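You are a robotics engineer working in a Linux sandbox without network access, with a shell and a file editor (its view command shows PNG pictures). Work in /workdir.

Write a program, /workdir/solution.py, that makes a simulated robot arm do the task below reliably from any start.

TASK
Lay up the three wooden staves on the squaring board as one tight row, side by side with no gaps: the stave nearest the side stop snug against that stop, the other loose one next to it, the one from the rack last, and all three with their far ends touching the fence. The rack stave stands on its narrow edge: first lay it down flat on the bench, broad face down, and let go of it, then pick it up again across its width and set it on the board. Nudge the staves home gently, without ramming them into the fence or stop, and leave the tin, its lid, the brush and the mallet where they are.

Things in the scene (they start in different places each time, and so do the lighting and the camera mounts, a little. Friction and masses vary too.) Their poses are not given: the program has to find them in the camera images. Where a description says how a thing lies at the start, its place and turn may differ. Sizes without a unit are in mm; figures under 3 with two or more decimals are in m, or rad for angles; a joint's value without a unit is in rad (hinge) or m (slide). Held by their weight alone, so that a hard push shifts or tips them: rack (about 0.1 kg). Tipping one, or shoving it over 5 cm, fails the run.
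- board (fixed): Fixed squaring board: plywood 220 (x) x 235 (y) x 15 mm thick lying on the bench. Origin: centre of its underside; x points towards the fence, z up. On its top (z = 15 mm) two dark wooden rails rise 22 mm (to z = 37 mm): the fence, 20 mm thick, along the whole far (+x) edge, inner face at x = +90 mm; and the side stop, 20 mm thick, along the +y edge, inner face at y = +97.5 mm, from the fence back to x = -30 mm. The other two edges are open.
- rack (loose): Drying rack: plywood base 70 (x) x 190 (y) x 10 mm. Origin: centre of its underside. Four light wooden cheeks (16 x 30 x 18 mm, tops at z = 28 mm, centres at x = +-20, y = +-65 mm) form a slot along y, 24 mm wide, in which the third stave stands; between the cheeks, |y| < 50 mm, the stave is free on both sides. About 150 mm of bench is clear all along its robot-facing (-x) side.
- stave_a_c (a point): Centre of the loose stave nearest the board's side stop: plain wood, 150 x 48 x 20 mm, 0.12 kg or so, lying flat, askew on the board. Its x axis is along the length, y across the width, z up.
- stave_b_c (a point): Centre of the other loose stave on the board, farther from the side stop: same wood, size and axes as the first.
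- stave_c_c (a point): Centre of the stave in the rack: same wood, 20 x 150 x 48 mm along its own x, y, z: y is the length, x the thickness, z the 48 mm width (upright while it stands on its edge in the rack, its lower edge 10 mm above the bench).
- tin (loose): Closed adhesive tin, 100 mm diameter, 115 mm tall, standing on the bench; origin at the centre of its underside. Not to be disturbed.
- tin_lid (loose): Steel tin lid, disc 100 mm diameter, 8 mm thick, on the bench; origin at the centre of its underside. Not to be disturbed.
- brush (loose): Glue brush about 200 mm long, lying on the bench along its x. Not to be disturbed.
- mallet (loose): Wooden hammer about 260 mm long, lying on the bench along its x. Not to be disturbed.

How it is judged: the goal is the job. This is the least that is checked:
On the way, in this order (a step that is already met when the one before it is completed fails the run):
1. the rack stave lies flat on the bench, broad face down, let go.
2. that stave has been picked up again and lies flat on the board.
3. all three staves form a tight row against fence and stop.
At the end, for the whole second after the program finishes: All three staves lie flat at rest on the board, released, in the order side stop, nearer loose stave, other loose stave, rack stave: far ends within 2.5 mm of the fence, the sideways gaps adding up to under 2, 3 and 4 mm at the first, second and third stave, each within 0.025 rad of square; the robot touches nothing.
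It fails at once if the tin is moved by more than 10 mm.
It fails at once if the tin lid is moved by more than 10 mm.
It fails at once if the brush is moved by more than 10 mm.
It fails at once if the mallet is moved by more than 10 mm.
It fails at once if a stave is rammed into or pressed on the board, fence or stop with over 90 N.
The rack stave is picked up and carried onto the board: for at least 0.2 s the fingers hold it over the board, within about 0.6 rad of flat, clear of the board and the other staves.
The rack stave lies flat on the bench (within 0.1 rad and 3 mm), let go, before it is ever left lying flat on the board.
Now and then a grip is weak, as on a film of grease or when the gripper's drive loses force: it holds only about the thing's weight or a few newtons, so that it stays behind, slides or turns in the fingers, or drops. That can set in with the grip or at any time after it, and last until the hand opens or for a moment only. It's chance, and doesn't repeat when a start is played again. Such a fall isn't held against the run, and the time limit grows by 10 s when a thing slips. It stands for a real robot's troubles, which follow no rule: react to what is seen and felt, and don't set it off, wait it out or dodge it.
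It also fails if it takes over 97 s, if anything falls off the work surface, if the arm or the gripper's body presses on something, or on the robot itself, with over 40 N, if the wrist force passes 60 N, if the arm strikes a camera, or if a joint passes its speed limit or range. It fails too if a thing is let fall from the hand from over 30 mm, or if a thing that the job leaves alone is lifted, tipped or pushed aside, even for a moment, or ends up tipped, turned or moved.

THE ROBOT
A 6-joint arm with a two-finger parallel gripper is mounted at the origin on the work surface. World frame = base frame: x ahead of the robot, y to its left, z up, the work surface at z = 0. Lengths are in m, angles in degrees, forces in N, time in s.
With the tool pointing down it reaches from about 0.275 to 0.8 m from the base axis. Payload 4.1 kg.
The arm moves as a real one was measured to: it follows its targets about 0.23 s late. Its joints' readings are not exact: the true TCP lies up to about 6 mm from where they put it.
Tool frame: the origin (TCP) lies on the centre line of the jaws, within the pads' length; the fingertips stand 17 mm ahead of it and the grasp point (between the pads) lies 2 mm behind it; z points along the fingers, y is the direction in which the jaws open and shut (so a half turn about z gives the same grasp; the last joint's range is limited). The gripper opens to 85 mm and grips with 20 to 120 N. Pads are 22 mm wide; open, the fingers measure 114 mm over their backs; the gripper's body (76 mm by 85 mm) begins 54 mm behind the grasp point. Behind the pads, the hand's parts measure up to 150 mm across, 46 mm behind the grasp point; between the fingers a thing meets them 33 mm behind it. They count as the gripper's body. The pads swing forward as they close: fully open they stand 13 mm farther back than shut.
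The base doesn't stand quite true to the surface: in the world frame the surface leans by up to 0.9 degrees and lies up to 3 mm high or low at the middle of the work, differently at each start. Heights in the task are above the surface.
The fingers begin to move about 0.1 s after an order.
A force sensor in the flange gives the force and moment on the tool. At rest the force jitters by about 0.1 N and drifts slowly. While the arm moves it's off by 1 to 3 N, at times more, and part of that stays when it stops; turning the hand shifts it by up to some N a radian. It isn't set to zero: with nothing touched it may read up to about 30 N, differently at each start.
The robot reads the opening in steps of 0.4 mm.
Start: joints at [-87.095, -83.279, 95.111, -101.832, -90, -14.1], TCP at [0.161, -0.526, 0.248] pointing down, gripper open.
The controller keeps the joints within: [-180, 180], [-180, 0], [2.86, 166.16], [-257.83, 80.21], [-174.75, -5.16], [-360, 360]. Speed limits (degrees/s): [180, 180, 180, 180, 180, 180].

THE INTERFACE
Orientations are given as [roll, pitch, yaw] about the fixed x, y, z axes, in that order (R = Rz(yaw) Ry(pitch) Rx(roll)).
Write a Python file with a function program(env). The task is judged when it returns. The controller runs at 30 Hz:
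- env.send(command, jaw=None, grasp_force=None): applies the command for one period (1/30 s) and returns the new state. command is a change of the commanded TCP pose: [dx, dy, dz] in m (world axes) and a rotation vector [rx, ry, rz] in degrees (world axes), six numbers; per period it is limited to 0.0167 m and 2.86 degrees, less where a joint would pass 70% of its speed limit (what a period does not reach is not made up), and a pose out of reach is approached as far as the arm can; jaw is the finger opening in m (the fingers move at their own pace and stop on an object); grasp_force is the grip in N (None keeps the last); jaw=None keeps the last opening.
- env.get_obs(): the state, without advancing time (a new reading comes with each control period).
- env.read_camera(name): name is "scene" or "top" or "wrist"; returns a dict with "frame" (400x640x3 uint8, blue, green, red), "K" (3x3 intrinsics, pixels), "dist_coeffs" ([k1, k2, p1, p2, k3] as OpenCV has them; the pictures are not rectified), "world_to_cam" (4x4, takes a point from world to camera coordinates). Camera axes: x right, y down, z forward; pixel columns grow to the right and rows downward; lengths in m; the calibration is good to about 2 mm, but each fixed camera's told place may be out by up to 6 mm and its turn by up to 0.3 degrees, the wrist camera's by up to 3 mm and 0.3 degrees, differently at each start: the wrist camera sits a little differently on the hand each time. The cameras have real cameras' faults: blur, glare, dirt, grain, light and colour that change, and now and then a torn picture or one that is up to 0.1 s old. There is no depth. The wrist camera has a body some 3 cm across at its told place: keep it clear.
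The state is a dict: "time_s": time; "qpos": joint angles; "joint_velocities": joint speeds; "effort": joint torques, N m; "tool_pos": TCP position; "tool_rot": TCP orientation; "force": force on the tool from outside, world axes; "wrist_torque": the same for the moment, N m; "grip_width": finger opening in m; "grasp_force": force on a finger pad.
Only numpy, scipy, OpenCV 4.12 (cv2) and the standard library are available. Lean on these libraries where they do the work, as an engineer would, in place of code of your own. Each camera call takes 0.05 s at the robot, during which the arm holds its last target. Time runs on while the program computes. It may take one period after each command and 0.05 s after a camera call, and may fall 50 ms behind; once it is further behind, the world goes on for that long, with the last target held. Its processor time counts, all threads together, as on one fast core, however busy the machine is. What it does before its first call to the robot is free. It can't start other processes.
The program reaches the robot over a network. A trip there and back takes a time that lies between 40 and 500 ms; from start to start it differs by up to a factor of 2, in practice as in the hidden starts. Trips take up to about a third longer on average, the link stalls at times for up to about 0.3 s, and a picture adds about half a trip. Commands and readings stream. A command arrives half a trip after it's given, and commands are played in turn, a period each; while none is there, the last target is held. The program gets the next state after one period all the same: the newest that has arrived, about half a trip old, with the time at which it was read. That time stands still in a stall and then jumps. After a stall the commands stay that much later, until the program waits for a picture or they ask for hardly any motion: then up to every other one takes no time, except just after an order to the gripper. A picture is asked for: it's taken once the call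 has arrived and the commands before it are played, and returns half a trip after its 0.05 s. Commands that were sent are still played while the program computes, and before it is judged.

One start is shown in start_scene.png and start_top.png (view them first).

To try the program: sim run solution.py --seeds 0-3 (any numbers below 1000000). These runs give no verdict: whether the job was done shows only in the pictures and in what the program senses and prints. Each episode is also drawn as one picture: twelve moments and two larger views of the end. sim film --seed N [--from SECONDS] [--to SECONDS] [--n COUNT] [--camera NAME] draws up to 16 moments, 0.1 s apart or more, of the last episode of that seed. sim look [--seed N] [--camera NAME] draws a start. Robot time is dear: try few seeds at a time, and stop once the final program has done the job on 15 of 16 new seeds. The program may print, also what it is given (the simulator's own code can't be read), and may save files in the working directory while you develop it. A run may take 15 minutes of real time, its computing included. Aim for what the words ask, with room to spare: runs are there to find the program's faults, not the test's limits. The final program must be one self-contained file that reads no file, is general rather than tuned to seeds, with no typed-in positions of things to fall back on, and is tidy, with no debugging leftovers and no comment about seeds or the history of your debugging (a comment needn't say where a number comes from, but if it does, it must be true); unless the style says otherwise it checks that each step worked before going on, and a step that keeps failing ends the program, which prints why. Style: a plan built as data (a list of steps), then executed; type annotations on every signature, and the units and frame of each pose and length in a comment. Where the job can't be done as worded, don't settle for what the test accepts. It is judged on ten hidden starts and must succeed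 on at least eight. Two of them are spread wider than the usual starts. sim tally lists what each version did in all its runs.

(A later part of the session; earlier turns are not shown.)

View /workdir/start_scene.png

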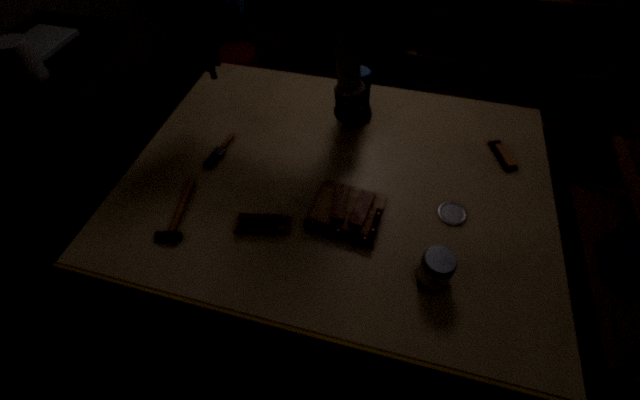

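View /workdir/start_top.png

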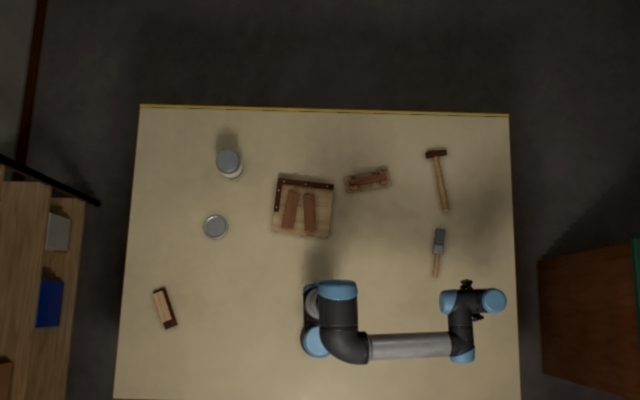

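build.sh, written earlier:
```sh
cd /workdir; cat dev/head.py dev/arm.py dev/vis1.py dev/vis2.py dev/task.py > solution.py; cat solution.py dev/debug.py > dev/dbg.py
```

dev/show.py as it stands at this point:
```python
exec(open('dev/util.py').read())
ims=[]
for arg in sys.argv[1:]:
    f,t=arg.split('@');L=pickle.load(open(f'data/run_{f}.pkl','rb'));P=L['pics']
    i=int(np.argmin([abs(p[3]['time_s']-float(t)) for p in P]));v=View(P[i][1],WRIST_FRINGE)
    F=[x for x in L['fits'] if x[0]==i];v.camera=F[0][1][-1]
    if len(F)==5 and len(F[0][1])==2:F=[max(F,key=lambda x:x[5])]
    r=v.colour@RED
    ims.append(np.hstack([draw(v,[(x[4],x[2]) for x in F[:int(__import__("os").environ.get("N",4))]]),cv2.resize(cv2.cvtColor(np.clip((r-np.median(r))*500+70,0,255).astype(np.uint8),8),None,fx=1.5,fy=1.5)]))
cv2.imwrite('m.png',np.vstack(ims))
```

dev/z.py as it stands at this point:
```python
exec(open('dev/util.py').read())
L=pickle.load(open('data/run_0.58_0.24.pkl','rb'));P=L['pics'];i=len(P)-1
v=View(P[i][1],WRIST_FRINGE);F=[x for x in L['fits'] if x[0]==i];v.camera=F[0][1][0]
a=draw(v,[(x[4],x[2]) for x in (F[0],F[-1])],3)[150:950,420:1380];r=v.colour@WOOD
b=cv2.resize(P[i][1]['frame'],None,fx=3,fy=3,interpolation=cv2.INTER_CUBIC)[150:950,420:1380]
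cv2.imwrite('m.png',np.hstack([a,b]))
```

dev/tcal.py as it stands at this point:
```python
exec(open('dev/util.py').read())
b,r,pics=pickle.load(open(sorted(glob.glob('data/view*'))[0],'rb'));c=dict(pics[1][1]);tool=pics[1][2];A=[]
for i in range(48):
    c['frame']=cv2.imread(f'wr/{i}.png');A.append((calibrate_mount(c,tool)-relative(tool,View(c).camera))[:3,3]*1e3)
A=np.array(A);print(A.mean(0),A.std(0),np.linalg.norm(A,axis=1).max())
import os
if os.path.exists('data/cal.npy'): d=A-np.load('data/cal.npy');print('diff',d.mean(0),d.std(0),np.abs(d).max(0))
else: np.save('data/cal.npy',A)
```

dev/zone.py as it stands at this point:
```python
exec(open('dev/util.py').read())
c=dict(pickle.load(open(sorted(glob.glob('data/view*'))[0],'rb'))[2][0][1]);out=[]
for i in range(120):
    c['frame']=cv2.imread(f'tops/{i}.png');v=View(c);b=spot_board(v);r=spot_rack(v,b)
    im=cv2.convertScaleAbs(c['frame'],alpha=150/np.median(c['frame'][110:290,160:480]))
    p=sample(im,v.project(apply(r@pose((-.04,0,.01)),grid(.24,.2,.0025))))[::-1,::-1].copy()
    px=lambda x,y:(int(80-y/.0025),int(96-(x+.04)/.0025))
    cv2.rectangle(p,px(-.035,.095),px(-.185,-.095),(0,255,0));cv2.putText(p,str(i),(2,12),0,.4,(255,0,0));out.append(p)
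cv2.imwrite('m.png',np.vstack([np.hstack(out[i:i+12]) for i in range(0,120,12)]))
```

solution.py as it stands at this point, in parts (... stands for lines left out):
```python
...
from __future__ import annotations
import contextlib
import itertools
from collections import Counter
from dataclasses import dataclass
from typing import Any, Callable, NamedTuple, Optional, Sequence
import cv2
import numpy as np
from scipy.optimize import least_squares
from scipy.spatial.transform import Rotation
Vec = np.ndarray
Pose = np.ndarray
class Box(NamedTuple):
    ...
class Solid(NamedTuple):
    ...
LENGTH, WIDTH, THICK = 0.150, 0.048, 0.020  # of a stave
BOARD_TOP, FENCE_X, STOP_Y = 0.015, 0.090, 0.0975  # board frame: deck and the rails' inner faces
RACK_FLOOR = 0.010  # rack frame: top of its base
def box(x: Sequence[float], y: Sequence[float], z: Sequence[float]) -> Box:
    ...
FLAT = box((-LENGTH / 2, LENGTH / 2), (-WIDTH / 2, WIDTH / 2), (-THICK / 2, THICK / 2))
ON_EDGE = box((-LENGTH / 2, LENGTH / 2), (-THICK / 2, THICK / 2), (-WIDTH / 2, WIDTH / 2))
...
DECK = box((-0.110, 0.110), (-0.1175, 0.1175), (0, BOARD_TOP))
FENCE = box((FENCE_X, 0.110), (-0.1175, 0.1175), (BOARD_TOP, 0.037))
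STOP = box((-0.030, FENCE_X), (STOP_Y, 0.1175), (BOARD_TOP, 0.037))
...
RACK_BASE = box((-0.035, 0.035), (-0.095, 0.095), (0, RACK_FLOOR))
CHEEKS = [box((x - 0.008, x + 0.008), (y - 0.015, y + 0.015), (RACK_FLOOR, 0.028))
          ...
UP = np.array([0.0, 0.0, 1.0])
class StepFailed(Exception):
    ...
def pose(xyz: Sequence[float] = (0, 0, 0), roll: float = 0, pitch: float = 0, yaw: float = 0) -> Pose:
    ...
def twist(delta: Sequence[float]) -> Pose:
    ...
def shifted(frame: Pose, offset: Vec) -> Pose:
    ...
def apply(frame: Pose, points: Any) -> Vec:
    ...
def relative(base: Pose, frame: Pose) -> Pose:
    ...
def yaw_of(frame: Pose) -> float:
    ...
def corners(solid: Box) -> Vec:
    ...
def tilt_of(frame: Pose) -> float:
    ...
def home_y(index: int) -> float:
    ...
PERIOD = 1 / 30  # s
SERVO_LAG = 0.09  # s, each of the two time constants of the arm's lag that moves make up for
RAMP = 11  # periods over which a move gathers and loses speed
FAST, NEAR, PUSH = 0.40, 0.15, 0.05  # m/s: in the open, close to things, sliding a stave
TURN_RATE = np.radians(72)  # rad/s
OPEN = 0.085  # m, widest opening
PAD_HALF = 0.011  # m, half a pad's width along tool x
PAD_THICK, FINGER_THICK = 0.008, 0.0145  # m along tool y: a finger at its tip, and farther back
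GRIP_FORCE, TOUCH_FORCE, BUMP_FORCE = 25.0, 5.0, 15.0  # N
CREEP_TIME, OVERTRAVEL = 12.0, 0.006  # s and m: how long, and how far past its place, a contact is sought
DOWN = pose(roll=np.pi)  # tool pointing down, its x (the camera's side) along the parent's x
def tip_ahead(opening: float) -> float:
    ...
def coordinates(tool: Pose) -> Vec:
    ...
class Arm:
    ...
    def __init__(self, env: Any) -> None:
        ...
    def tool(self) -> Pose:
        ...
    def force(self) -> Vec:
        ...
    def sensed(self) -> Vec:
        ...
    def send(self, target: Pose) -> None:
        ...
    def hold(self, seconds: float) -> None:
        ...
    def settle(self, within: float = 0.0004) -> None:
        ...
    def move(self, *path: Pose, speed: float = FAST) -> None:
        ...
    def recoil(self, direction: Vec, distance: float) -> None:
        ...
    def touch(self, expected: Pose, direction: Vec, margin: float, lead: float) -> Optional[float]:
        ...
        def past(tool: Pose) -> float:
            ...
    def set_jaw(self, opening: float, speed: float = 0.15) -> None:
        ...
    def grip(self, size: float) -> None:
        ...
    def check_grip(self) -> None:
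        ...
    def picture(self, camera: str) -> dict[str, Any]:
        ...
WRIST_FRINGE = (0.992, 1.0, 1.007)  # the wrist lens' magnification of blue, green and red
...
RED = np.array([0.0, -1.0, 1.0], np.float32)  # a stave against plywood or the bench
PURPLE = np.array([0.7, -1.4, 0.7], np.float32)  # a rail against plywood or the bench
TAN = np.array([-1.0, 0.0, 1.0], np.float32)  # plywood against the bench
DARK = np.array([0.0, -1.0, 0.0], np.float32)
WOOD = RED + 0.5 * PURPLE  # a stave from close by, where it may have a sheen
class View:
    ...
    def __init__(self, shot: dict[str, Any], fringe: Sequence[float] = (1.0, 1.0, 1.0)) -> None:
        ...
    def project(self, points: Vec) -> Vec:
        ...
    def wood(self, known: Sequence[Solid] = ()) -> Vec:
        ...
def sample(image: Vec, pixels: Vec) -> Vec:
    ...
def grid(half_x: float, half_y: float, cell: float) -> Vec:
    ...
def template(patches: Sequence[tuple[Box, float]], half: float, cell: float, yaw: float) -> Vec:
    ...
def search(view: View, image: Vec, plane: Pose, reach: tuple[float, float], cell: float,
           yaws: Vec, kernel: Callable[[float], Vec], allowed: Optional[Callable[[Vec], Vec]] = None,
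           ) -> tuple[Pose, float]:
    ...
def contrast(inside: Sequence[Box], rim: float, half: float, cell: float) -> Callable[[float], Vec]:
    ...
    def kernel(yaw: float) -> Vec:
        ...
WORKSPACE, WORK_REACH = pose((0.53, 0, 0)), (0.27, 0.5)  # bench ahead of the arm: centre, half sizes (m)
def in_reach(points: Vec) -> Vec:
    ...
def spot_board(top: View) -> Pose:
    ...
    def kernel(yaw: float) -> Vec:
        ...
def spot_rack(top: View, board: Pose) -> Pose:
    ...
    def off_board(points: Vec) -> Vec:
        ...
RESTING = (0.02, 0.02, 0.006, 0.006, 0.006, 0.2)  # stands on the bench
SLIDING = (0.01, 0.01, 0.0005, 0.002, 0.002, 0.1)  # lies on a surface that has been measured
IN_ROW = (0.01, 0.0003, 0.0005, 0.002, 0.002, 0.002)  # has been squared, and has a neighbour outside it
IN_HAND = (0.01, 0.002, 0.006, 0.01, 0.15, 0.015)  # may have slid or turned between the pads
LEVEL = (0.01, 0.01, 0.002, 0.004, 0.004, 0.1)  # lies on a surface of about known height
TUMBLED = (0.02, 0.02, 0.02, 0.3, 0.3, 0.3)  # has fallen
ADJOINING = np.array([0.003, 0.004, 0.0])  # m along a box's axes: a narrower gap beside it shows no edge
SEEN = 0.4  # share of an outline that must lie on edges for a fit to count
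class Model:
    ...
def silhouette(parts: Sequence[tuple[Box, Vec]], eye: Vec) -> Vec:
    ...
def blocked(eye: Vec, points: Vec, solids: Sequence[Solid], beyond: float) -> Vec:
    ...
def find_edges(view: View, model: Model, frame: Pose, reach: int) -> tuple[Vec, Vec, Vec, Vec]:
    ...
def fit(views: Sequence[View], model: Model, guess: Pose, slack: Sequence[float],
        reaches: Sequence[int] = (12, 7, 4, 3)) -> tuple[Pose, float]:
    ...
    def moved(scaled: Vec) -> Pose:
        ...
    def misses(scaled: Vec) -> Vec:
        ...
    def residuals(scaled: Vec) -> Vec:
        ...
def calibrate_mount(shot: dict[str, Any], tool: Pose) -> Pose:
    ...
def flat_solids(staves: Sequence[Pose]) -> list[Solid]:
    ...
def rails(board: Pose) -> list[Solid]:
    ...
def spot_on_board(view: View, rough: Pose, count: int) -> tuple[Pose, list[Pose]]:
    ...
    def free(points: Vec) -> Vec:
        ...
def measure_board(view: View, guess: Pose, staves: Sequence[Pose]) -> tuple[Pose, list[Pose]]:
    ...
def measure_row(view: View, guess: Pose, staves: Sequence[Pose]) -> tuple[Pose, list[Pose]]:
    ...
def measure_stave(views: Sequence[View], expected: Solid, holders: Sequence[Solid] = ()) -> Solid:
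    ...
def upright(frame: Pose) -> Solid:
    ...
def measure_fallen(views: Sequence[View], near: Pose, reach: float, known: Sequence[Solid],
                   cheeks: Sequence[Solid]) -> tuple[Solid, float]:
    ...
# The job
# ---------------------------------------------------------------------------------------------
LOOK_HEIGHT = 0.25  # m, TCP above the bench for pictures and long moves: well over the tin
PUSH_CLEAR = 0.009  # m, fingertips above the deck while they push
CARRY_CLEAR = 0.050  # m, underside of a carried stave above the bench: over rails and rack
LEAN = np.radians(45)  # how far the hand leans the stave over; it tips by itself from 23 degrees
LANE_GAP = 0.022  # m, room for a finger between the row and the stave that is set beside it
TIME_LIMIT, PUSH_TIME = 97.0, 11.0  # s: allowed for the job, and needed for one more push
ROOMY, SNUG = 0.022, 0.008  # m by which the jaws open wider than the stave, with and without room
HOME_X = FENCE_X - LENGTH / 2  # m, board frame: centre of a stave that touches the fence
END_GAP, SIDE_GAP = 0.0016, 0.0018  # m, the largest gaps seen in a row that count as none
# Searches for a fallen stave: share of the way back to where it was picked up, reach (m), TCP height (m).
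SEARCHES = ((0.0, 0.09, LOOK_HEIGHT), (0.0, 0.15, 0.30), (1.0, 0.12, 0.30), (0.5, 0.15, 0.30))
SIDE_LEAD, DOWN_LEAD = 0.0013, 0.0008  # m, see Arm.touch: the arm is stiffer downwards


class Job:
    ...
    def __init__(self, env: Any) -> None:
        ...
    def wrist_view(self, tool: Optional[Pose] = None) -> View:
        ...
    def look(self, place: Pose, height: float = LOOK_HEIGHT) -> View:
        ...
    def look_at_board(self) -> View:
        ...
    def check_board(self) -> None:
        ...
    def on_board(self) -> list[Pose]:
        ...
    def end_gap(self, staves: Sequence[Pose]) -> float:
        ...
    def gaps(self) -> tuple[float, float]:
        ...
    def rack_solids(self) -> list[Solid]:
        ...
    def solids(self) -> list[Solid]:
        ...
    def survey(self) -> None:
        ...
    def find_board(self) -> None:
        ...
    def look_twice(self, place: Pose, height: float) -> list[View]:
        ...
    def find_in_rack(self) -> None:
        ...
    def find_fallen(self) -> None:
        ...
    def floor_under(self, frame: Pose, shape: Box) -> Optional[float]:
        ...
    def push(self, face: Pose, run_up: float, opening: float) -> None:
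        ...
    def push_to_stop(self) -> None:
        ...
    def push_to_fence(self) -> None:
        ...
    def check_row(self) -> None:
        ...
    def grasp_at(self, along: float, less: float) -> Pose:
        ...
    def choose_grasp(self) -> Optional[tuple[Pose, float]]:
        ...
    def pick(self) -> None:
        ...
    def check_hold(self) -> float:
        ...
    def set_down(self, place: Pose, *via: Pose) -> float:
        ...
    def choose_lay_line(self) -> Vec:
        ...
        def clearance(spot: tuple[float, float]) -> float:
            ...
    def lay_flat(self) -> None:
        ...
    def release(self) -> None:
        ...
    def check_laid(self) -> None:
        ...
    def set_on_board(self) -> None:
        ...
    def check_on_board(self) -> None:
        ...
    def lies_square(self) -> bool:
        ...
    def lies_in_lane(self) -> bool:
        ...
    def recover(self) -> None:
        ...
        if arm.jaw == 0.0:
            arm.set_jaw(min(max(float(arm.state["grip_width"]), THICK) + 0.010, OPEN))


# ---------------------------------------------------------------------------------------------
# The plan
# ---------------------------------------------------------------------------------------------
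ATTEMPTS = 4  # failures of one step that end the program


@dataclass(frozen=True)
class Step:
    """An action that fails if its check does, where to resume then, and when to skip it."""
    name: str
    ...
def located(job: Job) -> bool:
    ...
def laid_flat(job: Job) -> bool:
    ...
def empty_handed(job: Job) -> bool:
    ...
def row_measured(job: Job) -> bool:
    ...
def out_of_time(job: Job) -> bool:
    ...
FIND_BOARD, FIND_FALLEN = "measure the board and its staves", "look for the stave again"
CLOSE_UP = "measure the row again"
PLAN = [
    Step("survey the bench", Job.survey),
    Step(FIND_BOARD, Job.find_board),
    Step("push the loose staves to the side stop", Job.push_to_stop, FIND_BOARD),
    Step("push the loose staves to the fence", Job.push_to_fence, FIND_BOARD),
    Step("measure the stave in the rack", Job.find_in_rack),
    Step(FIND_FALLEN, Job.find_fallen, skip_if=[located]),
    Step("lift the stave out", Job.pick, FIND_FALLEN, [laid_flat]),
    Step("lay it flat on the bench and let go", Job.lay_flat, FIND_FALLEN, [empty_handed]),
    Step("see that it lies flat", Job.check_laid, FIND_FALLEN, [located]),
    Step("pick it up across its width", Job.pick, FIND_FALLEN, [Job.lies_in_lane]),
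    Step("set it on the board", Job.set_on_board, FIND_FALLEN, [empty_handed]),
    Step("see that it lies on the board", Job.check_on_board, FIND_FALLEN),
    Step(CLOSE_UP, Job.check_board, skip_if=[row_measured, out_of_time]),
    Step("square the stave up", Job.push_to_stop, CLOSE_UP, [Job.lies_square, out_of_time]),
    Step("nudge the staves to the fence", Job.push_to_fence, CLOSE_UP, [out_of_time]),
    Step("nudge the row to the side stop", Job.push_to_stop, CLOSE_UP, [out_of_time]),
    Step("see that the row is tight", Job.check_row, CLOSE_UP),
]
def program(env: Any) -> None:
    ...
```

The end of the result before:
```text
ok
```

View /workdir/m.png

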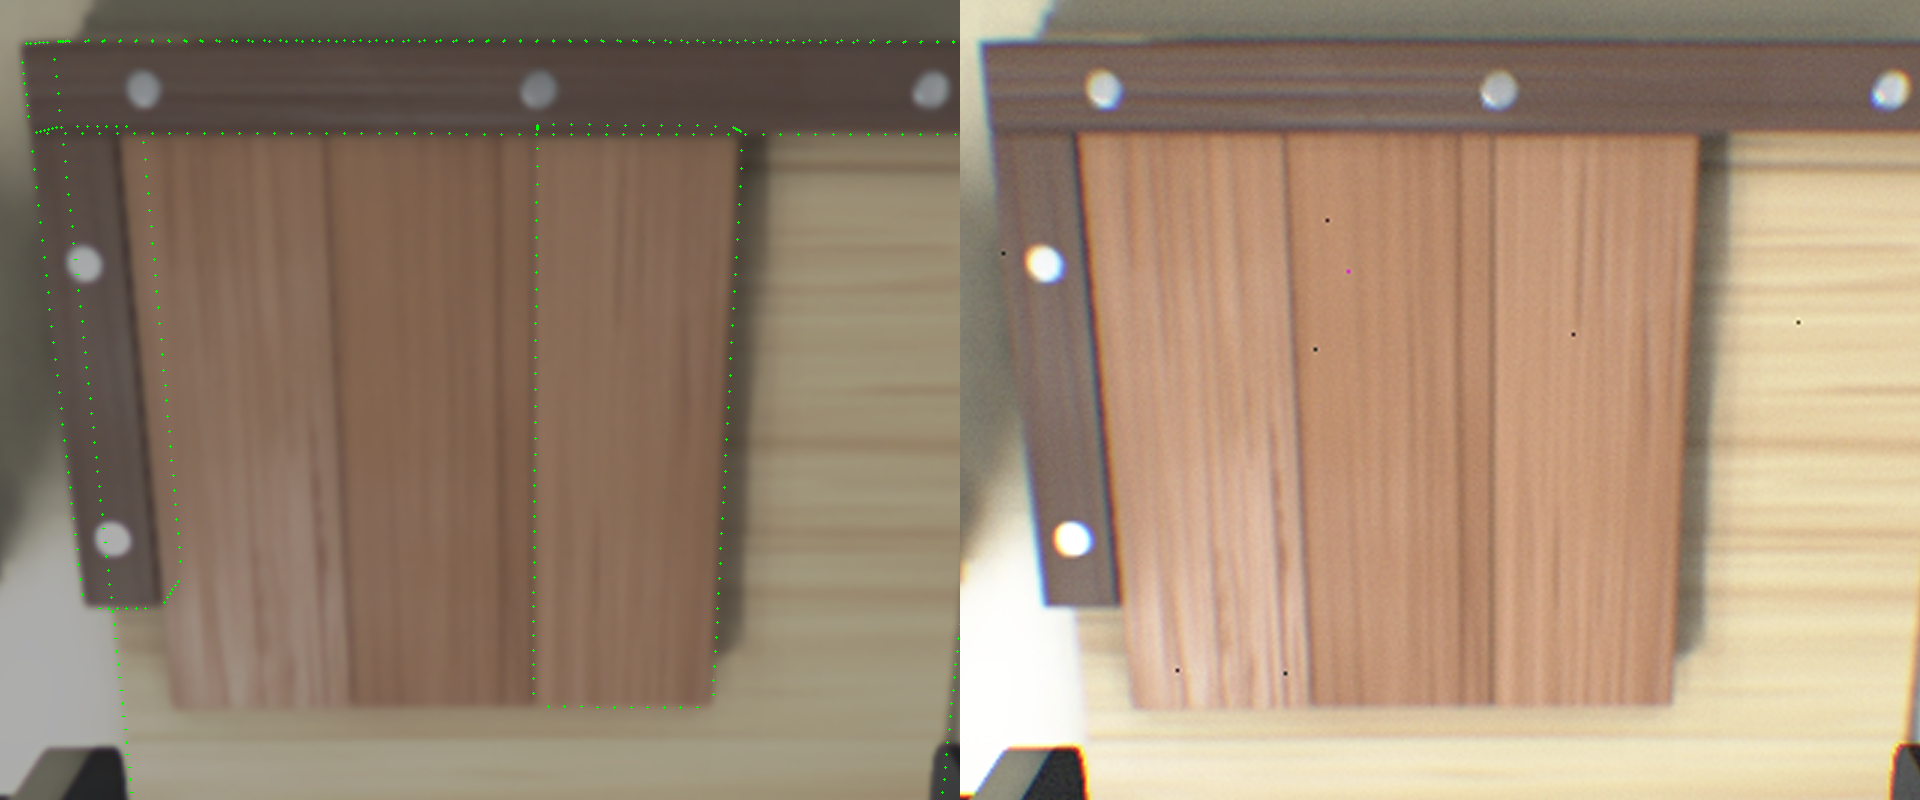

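```bash
cd /workdir; python3 - <<'E'
exec(open('dev/ed.py').read())
rep(T,("END_GAP, SIDE_GAP = 0.0016, 0.0018  # m, the largest gaps seen in a row that count as none","END_GAP = 0.0016  # m, the largest gap seen at the fence that counts as none\nSIDE_GAP = 0.0028  # m, likewise sideways, where a shadow along the row can pass for up to 2 mm"),("97.0, 11.0","97.0, 14.0"))
E
sh dev/build.sh; sim run solution.py --seeds 1000-1007 | tee log3.txt
```

```text
seed 1000: ran (68.85 s, 1.37 s of it while the program computed)
  peaks (forces smoothed over 0.04 s; joint_speed as a share of its limit): {'wrist_N': 15.82, 'joint_speed': 0.48}
  printed:
    The row is tight: gaps seen 0.3 mm at the fence, -0.1 mm sideways.
seed 1001: ran (72.88 s, 1.32 s of it while the program computed)
  peaks (forces smoothed over 0.04 s; joint_speed as a share of its limit): {'wrist_N': 15.47, 'joint_speed': 0.61}
  printed:
    The row is tight: gaps seen 0.1 mm at the fence, 0.1 mm sideways.
seed 1002: ran (73.83 s, 1.36 s of it while the program computed)
  peaks (forces smoothed over 0.04 s; joint_speed as a share of its limit): {'wrist_N': 13.85, 'joint_speed': 0.51}
  printed:
    The row is tight: gaps seen 0.4 mm at the fence, 0.1 mm sideways.
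seed 1003: ran (69.41 s, 1.32 s of it while the program computed)
  peaks (forces smoothed over 0.04 s; joint_speed as a share of its limit): {'wrist_N': 18.24, 'joint_speed': 0.52}
  printed:
    The row is tight: gaps seen 0.6 mm at the fence, 0.8 mm sideways.
seed 1004: ran (71.91 s, 1.31 s of it while the program computed)
  peaks (forces smoothed over 0.04 s; joint_speed as a share of its limit): {'wrist_N': 14.65, 'joint_speed': 0.54}
  printed:
    The row is tight: gaps seen 0.2 mm at the fence, 0.6 mm sideways.
seed 1005: ran (44.33 s, 1.81 s of it while the program computed)
  peaks (forces smoothed over 0.04 s; joint_speed as a share of its limit): {'wrist_N': 11.2, 'joint_speed': 0.44}
  printed:
    13.9 s: could not push the loose staves to the side stop: the row stands 6.4 mm off the side stop.
    23.5 s: could not push the loose staves to the side stop: the row stands 6.4 mm off the side stop.
    33.2 s: could not push the loose staves to the side stop: the row stands 6.2 mm off the side stop.
    42.5 s: could not push the loose staves to the side stop: the row stands 6.4 mm off the side stop.
    Giving up after 4 attempts.
seed 1006: ran (72.03 s, 1.32 s of it while the program computed)
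  peaks (forces smoothed over 0.04 s; joint_speed as a share of its limit): {'wrist_N': 17.75, 'joint_speed': 0.53}
  printed:
    The row is tight: gaps seen 0.3 mm at the fence, 1.4 mm sideways.
seed 1007: ran (32.52 s, 1.29 s of it while the program computed)
  peaks (forces smoothed over 0.04 s; joint_speed as a share of its limit): {'wrist_N': 17.42, 'joint_speed': 0.44}
  printed:
    24.0 s: could not measure the stave in the rack: the stave is not seen where it should be.
    26.1 s: could not measure the stave in the rack: the stave is not seen where it should be.
    28.2 s: could not measure the stave in the rack: the stave is not seen where it should be.
    30.7 s: could not measure the stave in the rack: the stave is not seen where it should be.
    Giving up after 4 attempts.
seed 1000 drawn, picture: /workdir/pics/film_49_1000.png
seed 1001 drawn, picture: /workdir/pics/film_49_1001.png
seed 1002 drawn, picture: /workdir/pics/film_49_1002.png
seed 1003 drawn, picture: /workdir/pics/film_49_1003.png
seed 1004 drawn, picture: /workdir/pics/film_49_1004.png
seed 1005 drawn, picture: /workdir/pics/film_49_1005.png
seed 1006 drawn, picture: /workdir/pics/film_49_1006.png
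seed 1007 drawn, picture: /workdir/pics/film_49_1007.png
8 run
```

```bash
cd /workdir; sed 's/^ATTEMPTS = 4/ATTEMPTS = 1/' dev/dbg.py > dev/dbg1.py; sim run dev/dbg1.py --seeds 1005,1007 | cut -c1-170 | tee log4.txt; a=($(grep -o 'run_.*pkl' log4.txt | sed 's/run_//;s/.pkl//')); sed -i 's/r=v.colour@RED/r=v.colour@WOOD*.7/' dev/show.py; python3 dev/show.py ${a[0]}@3 ${a[0]}@14 ${a[1]}@24
```

View /workdir/m.png

```text
seed 1005: ran (15.58 s, 0.57 s of it while the program computed)
  peaks (forces smoothed over 0.04 s; joint_speed as a share of its limit): {'wrist_N': 11.27, 'joint_speed': 0.44}
  printed:
    0.5 survey the bench [1.0] 
    3.9 measure the board and its  [0.79, 0.73, 0.76] [491.9, 309.3, 4.7, -0.0, -0.3, 3.6] [[-16.2, 56.9, 2.8], [-15.1, -43.7, -14.8]]
        touch -0.1 (margin 4) 4.1s
    13.8 push the loose staves to t [0.89, 1.0, 0.76] [37.2  6.4] z3.8 [[-15.9, 73.5, -0.0], [-22.2, 22.7, -2.7]]
    13.8 s: could not push the loose staves to the side stop: the row stands 6.4 mm off the side stop.
    Giving up after 1 attempts.
    /workdir/data/run_0.49_0.31.pkl
seed 1007: ran (25.86 s, 0.83 s of it while the program computed)
  peaks (forces smoothed over 0.04 s; joint_speed as a share of its limit): {'wrist_N': 16.62, 'joint_speed': 0.44}
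  printed:
    0.7 survey the bench [1.0] 
    3.2 measure the board and its  [0.86, 0.88, 0.97] [564.7, -102.4, 2.5, -0.1, -0.3, -7.5] [[-20.5, 56.2, 5.0], [-16.7, -27.5, 8.8]]
        touch 0.9 (margin 4) 4.1s
    13.4 push the loose staves to t [0.79, 1.0, 1.0] [34.9 -0.1] z1.8 [[-19.9, 73.6, -0.0], [-12.9, 25.9, -0.2]]
        touch -0.3 (margin 4) 3.2s
    21.0 push the loose staves to t [0.84, 1.0, 1.0] [ 0.  -0.1] z1.8 [[15.5, 73.6, -0.0], [15.5, 25.7, -0.1]]
    24.0 measure the stave in the r [0.33] [0.0, 0.0, 0.0, 0.0, 0.0, 0.0] edge bench 0.0
    24.0 s: could not measure the stave in the rack: the stave is not seen where it should be.
    Giving up after 1 attempts.
    /workdir/data/run_0.56_-0.10.pkl
seed 1005 drawn, picture: /workdir/pics/film_51_1005.png
seed 1007 drawn, picture: /workdir/pics/film_51_1007.png
2 run
```

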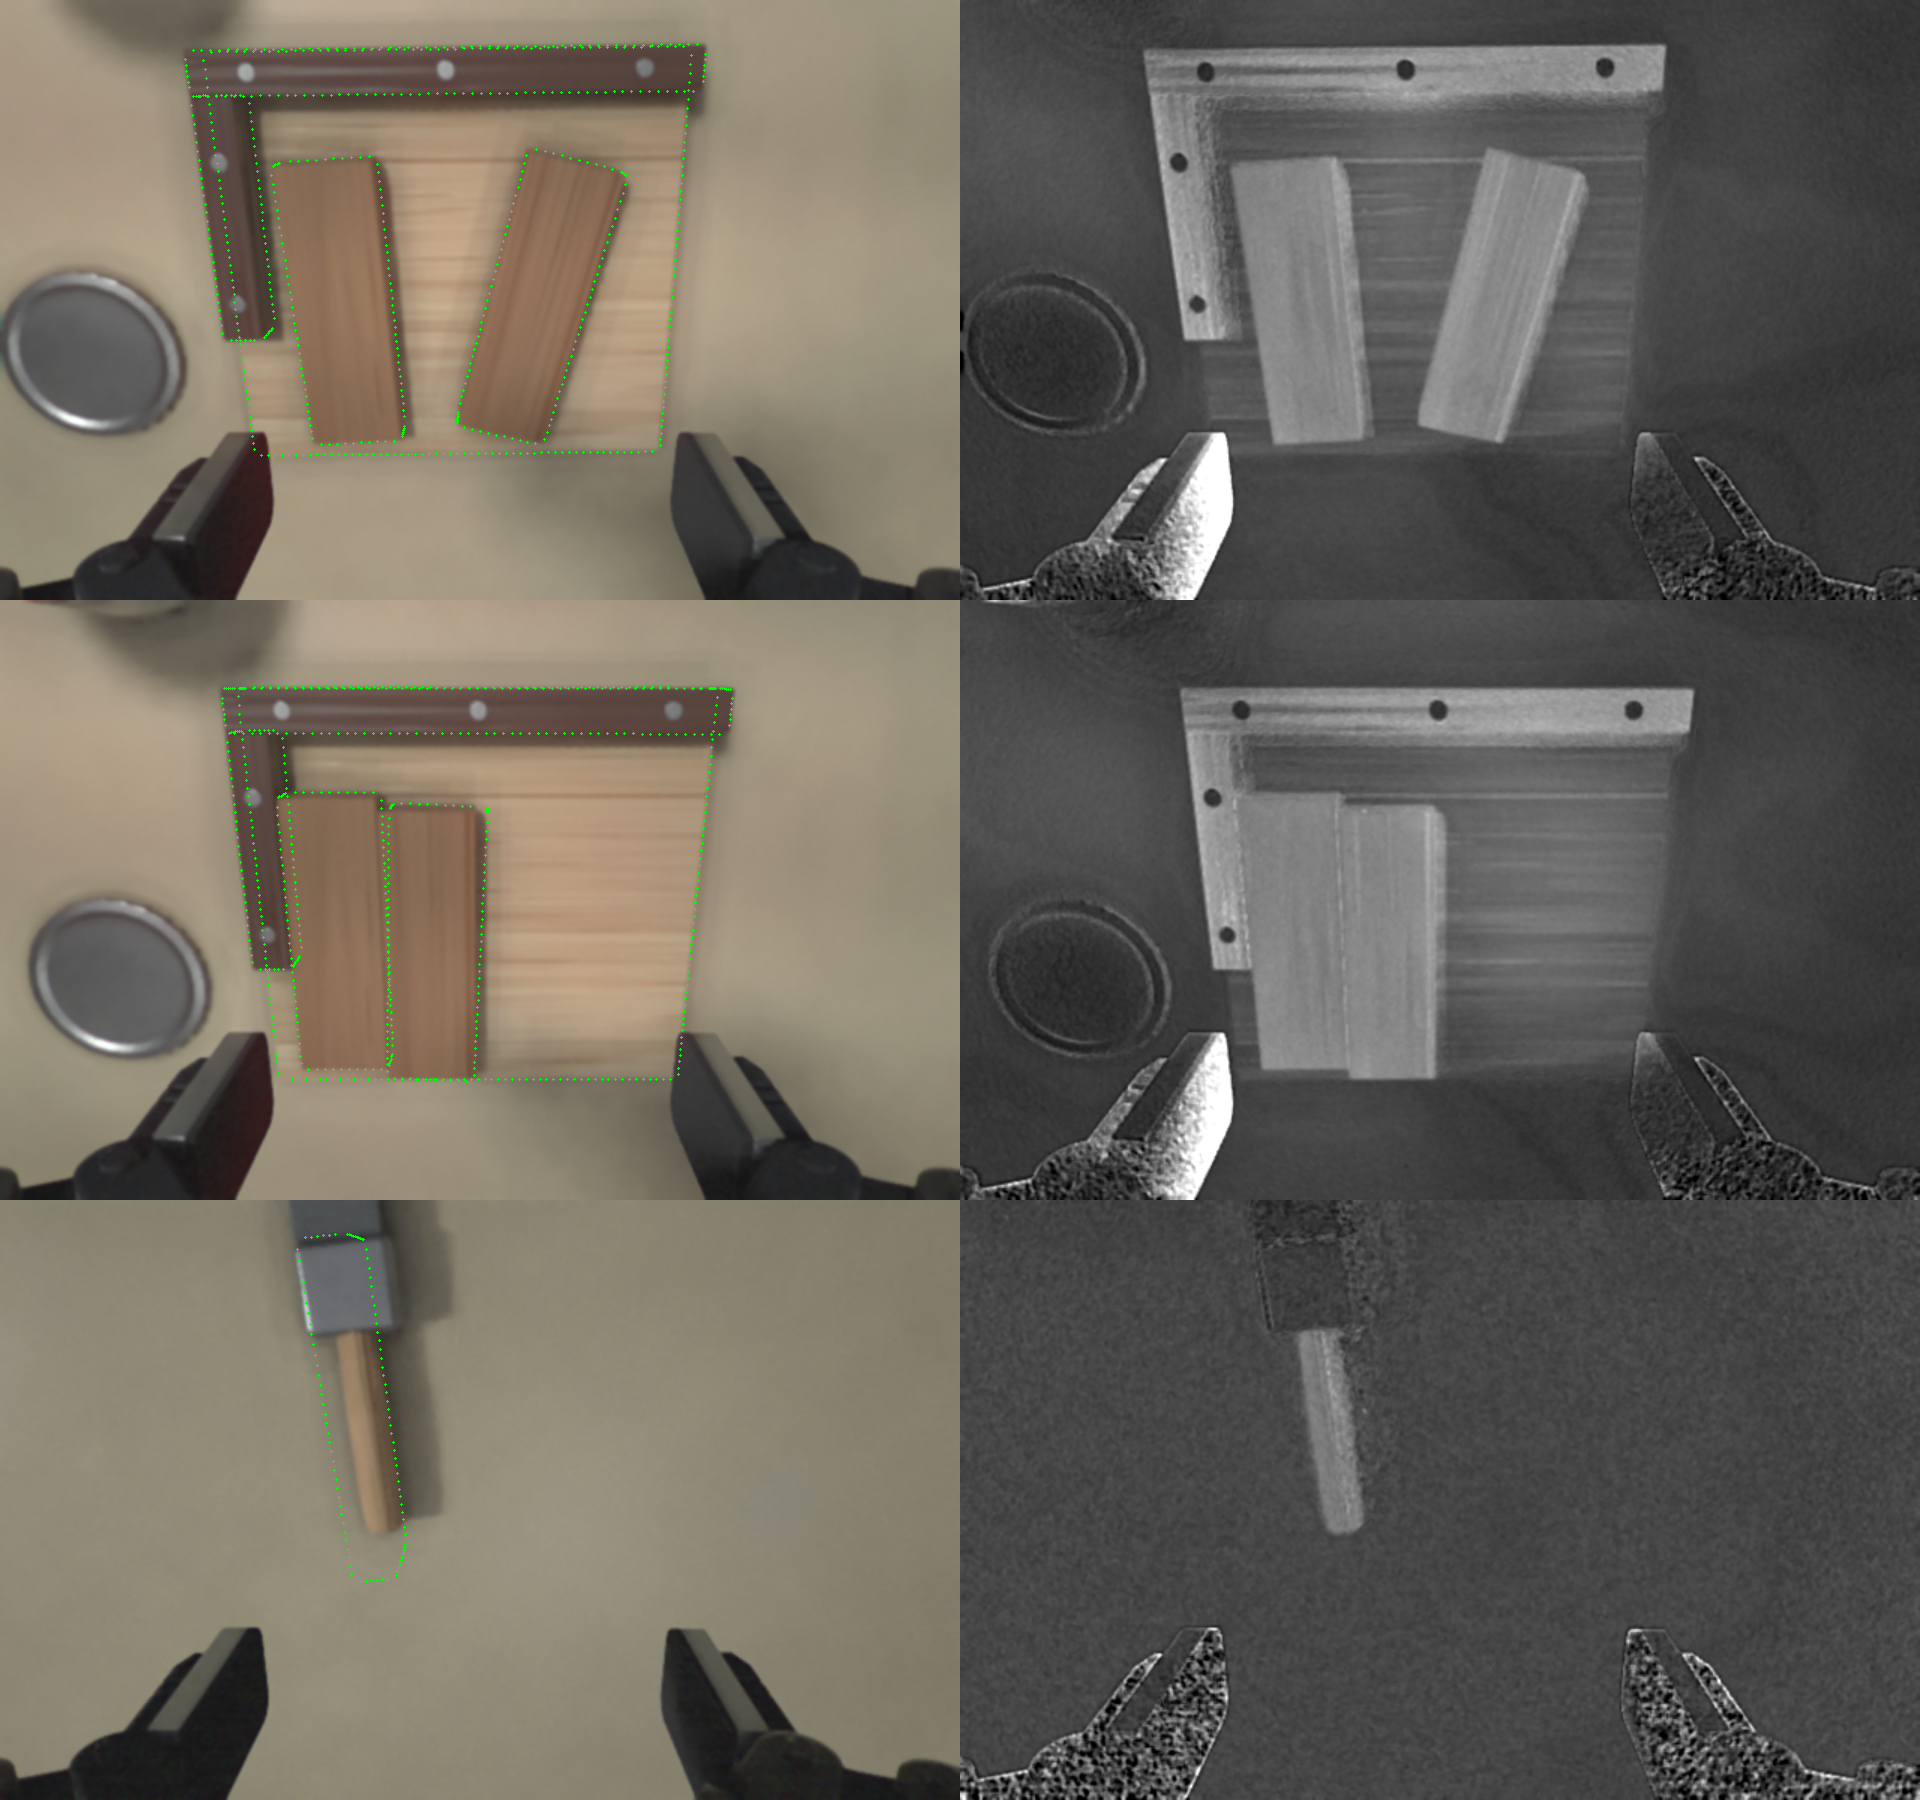

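```bash
cd /workdir; for s in $(seq 120 199); do p=$(sim look --seed $s --camera top | sed 's/picture: //'); mv $p tops/$s.png; done; cat > dev/z.py <<'E'
exec(open('dev/util.py').read())
L=pickle.load(open('data/run_0.56_-0.10.pkl','rb'));c=L['pics'][0][1];cv2.imwrite('tops/200.png',c['frame'])
v=View(c);s=np.s_[100:320,150:490];k=lambda a:cv2.resize(a[s],None,fx=2.8,fy=2.8,interpolation=cv2.INTER_CUBIC)
g=lambda r,m:cv2.cvtColor(np.clip((r-np.median(r[s]))*m+70,0,255).astype(np.uint8),8)
cv2.imwrite('m.png',np.vstack([np.hstack([k(c['frame']),k(g(v.colour@RED,500))]),np.hstack([k(g(v.colour@TAN,300)),k(g(v.colour@DARK,150))])]))
E
python3 dev/z.py
```

View /workdir/m.png

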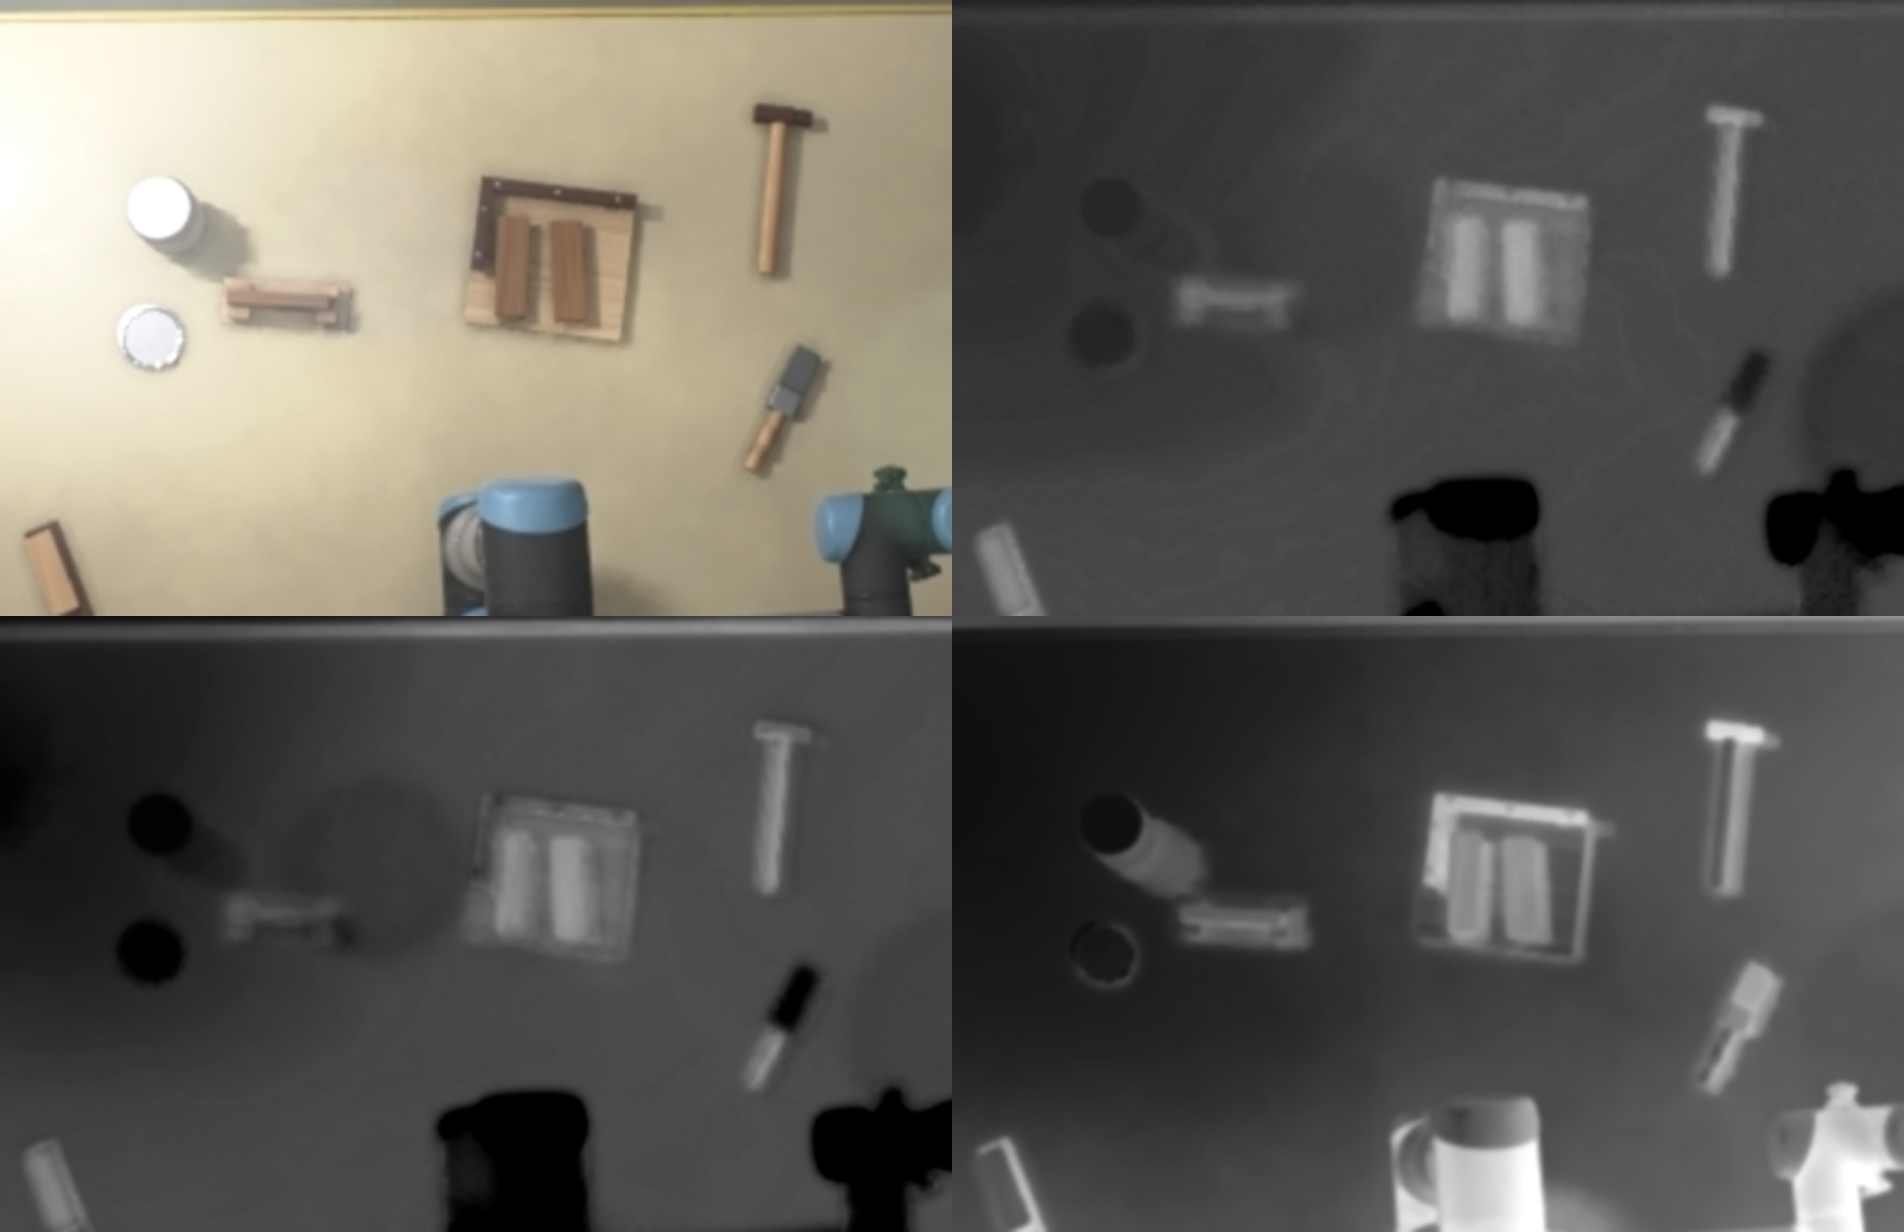

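```bash
cd /workdir; cat > dev/rk.py <<'E'
exec(open('dev/util.py').read())
from multiprocessing import Pool
cv2.setNumThreads(1)
c=dict(pickle.load(open(sorted(glob.glob('data/view*'))[0],'rb'))[2][0][1])
cell,half=.004,.14
bar=contrast([box((-0.014,0.014),(-0.075,0.075),(0,0))],.03,half,cell);base=contrast([RACK_BASE],.025,half,cell)
def one(i):
    d=dict(c);d['frame']=cv2.imread(f'tops/{i}.png');v=View(d);b=spot_board(v);out=[];ref=None
    red=v.colour@RED;wood=v.colour@WOOD
    lift=lambda a:np.maximum(a,cv2.resize(cv2.medianBlur(cv2.resize(a,None,fx=1/16,fy=1/16,interpolation=cv2.INTER_AREA),5),(640,400)))
    for img,k in((red,lambda y:bar(y)+1.5*base(y)),(red,bar),(red,base),(wood,lambda y:bar(y)+1.5*base(y)),(lift(red),lambda y:bar(y)+1.5*base(y)),(lift(wood),lambda y:bar(y)+1.5*base(y)),(lift(wood),lambda y:bar(y)+3*base(y))):
        ob=lambda p:in_reach(p)&(np.abs(apply(np.linalg.inv(b),p)[...,:2]).max(-1)>.19)
        S=lambda al:search(v,img,WORKSPACE@pose(.04*UP),WORK_REACH,cell,np.radians(np.arange(-56,57,4)),k,al)
        if ref is None: ref=S(ob)[0]
        near=lambda p:np.linalg.norm(p[...,:2]-ref[:2,3],axis=-1)<.12
        out.append(S(lambda p:ob(p)&~near(p))[1]/S(lambda p:ob(p)&near(p))[1])
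    return out,ref,b
R=Pool(4).map(one,range(201));A=np.array([r[0] for r in R]);print(np.sort(A,0)[-6:],np.median(A,0),A.argmax(0),A[200]);pickle.dump(R,open('data/rk.pkl','wb'))
out=[]
for i in range(120,201):
    d=dict(c);d['frame']=cv2.imread(f'tops/{i}.png');v=View(d);im=cv2.convertScaleAbs(d['frame'],alpha=150/np.median(d['frame'][110:290,160:480]))
    for P,B in((R[i][2],DECK),(R[i][2],FENCE),(shifted(R[i][1],-.04*UP),RACK_BASE)): cv2.polylines(im,[cv2.convexHull(v.project(apply(P,corners(B))).round().astype(np.int32))],True,(0,255,0))
    out.append(cv2.resize(im[110:290,160:480],(212,120),interpolation=cv2.INTER_AREA))
cv2.imwrite('m.png',np.vstack([np.hstack(out[i:i+9]) for i in range(0,81,9)]))
E
python3 dev/rk.py
```

View /workdir/m.png

```text
[[0.75 0.76 0.93 0.94 0.6  0.94 0.89]
 [0.8  0.76 0.94 0.94 0.7  0.94 0.91]
 [0.84 0.8  0.94 0.94 0.73 0.95 1.1 ]
 [0.86 0.82 1.04 1.   0.82 1.03 1.22]
 [0.86 0.97 1.14 1.01 0.84 1.2  1.24]
 [0.94 1.05 1.29 1.15 1.79 2.44 2.7 ]] [0.33 0.34 0.38 0.3  0.24 0.23 0.23] [200 200 144  68 123 123 123] [0.94 1.05 1.04 0.7  0.7  0.6  0.53]
```

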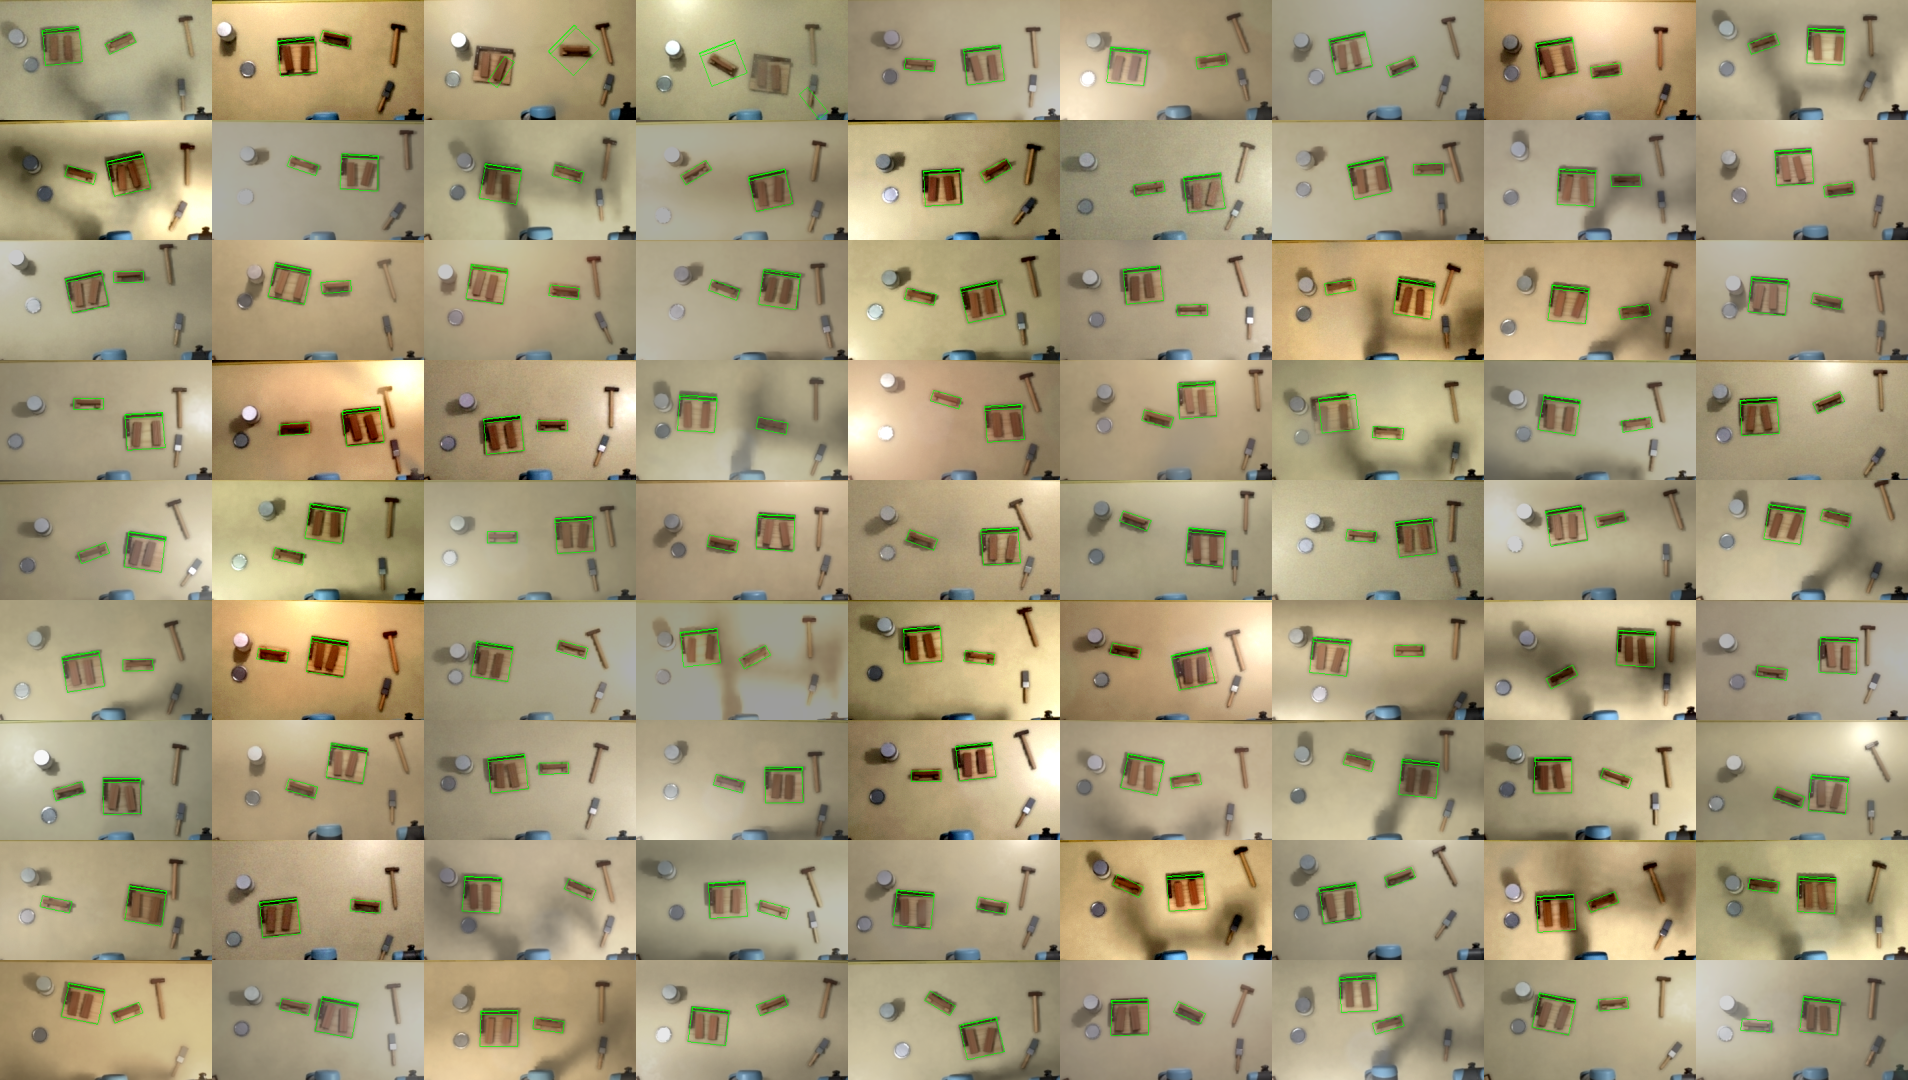

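```bash
cd /workdir; cat > dev/rk2.py <<'E'
exec(open('dev/util.py').read())
from multiprocessing import Pool
cv2.setNumThreads(1)
c=dict(pickle.load(open(sorted(glob.glob('data/view*'))[0],'rb'))[2][0][1]);R0=pickle.load(open('data/rk.pkl','rb'))
def maps(v,img,z,cell,half,patches,yaws):
    pl=WORKSPACE@pose(z*UP);m=round(half/cell)*cell;re=[round(r/cell)*cell for r in WORK_REACH]
    plan=sample(img,v.project(apply(pl,grid(re[0]+m,re[1]+m,cell))));P=apply(pl,grid(*re,cell))
    N=[];C=[]
    for y in yaws:
        t=template(patches,half,cell,y);N.append(cv2.matchTemplate(plan,t,cv2.TM_CCOEFF_NORMED));C.append(cv2.matchTemplate(plan,t,cv2.TM_CCOEFF))
    return P,np.array(N),np.array(C)
BP=[(DECK,.25),(box((-.09,.06),(-.06,.08),(0,0)),.55),(FENCE,1),(STOP,1)]
RP=[(RACK_BASE,.4),(box((-.012,.012),(-.075,.075),(0,0)),1)]
def one(i):
    d=dict(c);d['frame']=cv2.imread(f'tops/{i}.png');v=View(d);out=[];err=[]
    truth=None
    for cue in (DARK+2*RED,DARK+4*RED,DARK+3*PURPLE):
        P,N,C=maps(v,v.colour@cue,.035,.005,.15,BP,np.radians(np.arange(-45,46,3)))
        for S in (N,N*np.abs(N)*np.abs(C)**.5):
            S=S.max(0)*in_reach(P);k=np.unravel_index(S.argmax(),S.shape)
            if truth is None: truth=P[k] if i in(122,123) else R0[i][2][:3,3]
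            near=np.linalg.norm(P[...,:2]-truth[:2],axis=-1)<.06;out.append(S[~near&(np.linalg.norm(P[...,:2]-truth[:2],axis=-1)>.12)].max()/S[near].max());err.append(np.linalg.norm(P[k][:2]-truth[:2]))
    bt=truth;truth=None
    for cue in (RED,WOOD,RED+.15*DARK):
        P,N,C=maps(v,v.colour@cue,.04,.004,.11,RP,np.radians(np.arange(-56,57,4)))
        for S in (N,N*np.abs(N)*np.abs(C)**.5):
            S=S.max(0)*in_reach(P)*(np.linalg.norm(P[...,:2]-bt[:2],axis=-1)>.19);k=np.unravel_index(S.argmax(),S.shape)
            if truth is None: truth=P[k] if i in(122,123) else R0[i][1][:3,3]
            near=np.linalg.norm(P[...,:2]-truth[:2],axis=-1)<.12;out.append(S[~near].max()/S[near].max());err.append(np.linalg.norm(P[k][:2]-truth[:2]))
    return out,err
R=np.array(Pool(4).map(one,range(201)));A=R[:,0];print(np.sort(A,0)[-5:],np.median(A,0),A.argmax(0),np.sort(R[:,1],0)[-4:]*1e3,sep='\n')
E
python3 dev/rk2.py
```

```text
[[0.72 0.33 0.69 0.3  0.89 0.41 1.08 0.37 0.88 0.4  0.84 0.46]
 [0.72 0.34 0.7  0.31 0.91 0.48 1.08 0.4  0.9  0.44 0.85 0.46]
 [0.75 0.45 0.7  0.38 0.92 0.52 1.08 0.45 1.03 0.46 0.86 0.48]
 [0.85 0.48 0.82 0.42 0.95 0.6  1.09 0.48 1.08 0.5  0.87 0.49]
 [0.88 0.5  0.92 0.5  0.98 0.86 1.13 0.5  1.09 0.61 0.89 0.51]]
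[0.52 0.16 0.52 0.15 0.58 0.17 0.59 0.16 0.61 0.17 0.67 0.23]
[168 168 168 168 166 166 168 197  56 111  78 197]
[[  7.07   7.07   7.07   7.07  10.    10.   515.24   5.66   8.94   8.     8.94   8.94]
 [  7.07   7.07   7.07   7.07  10.    10.   540.59   5.66 296.43   8.     8.94   8.94]
 [ 10.    10.    10.    15.    11.18  11.18 605.07   5.66 391.2    8.94   8.94   8.94]
 [ 35.    35.    35.36  35.36  40.    40.   641.66   5.66 517.61   8.94  12.65  12.65]]
```

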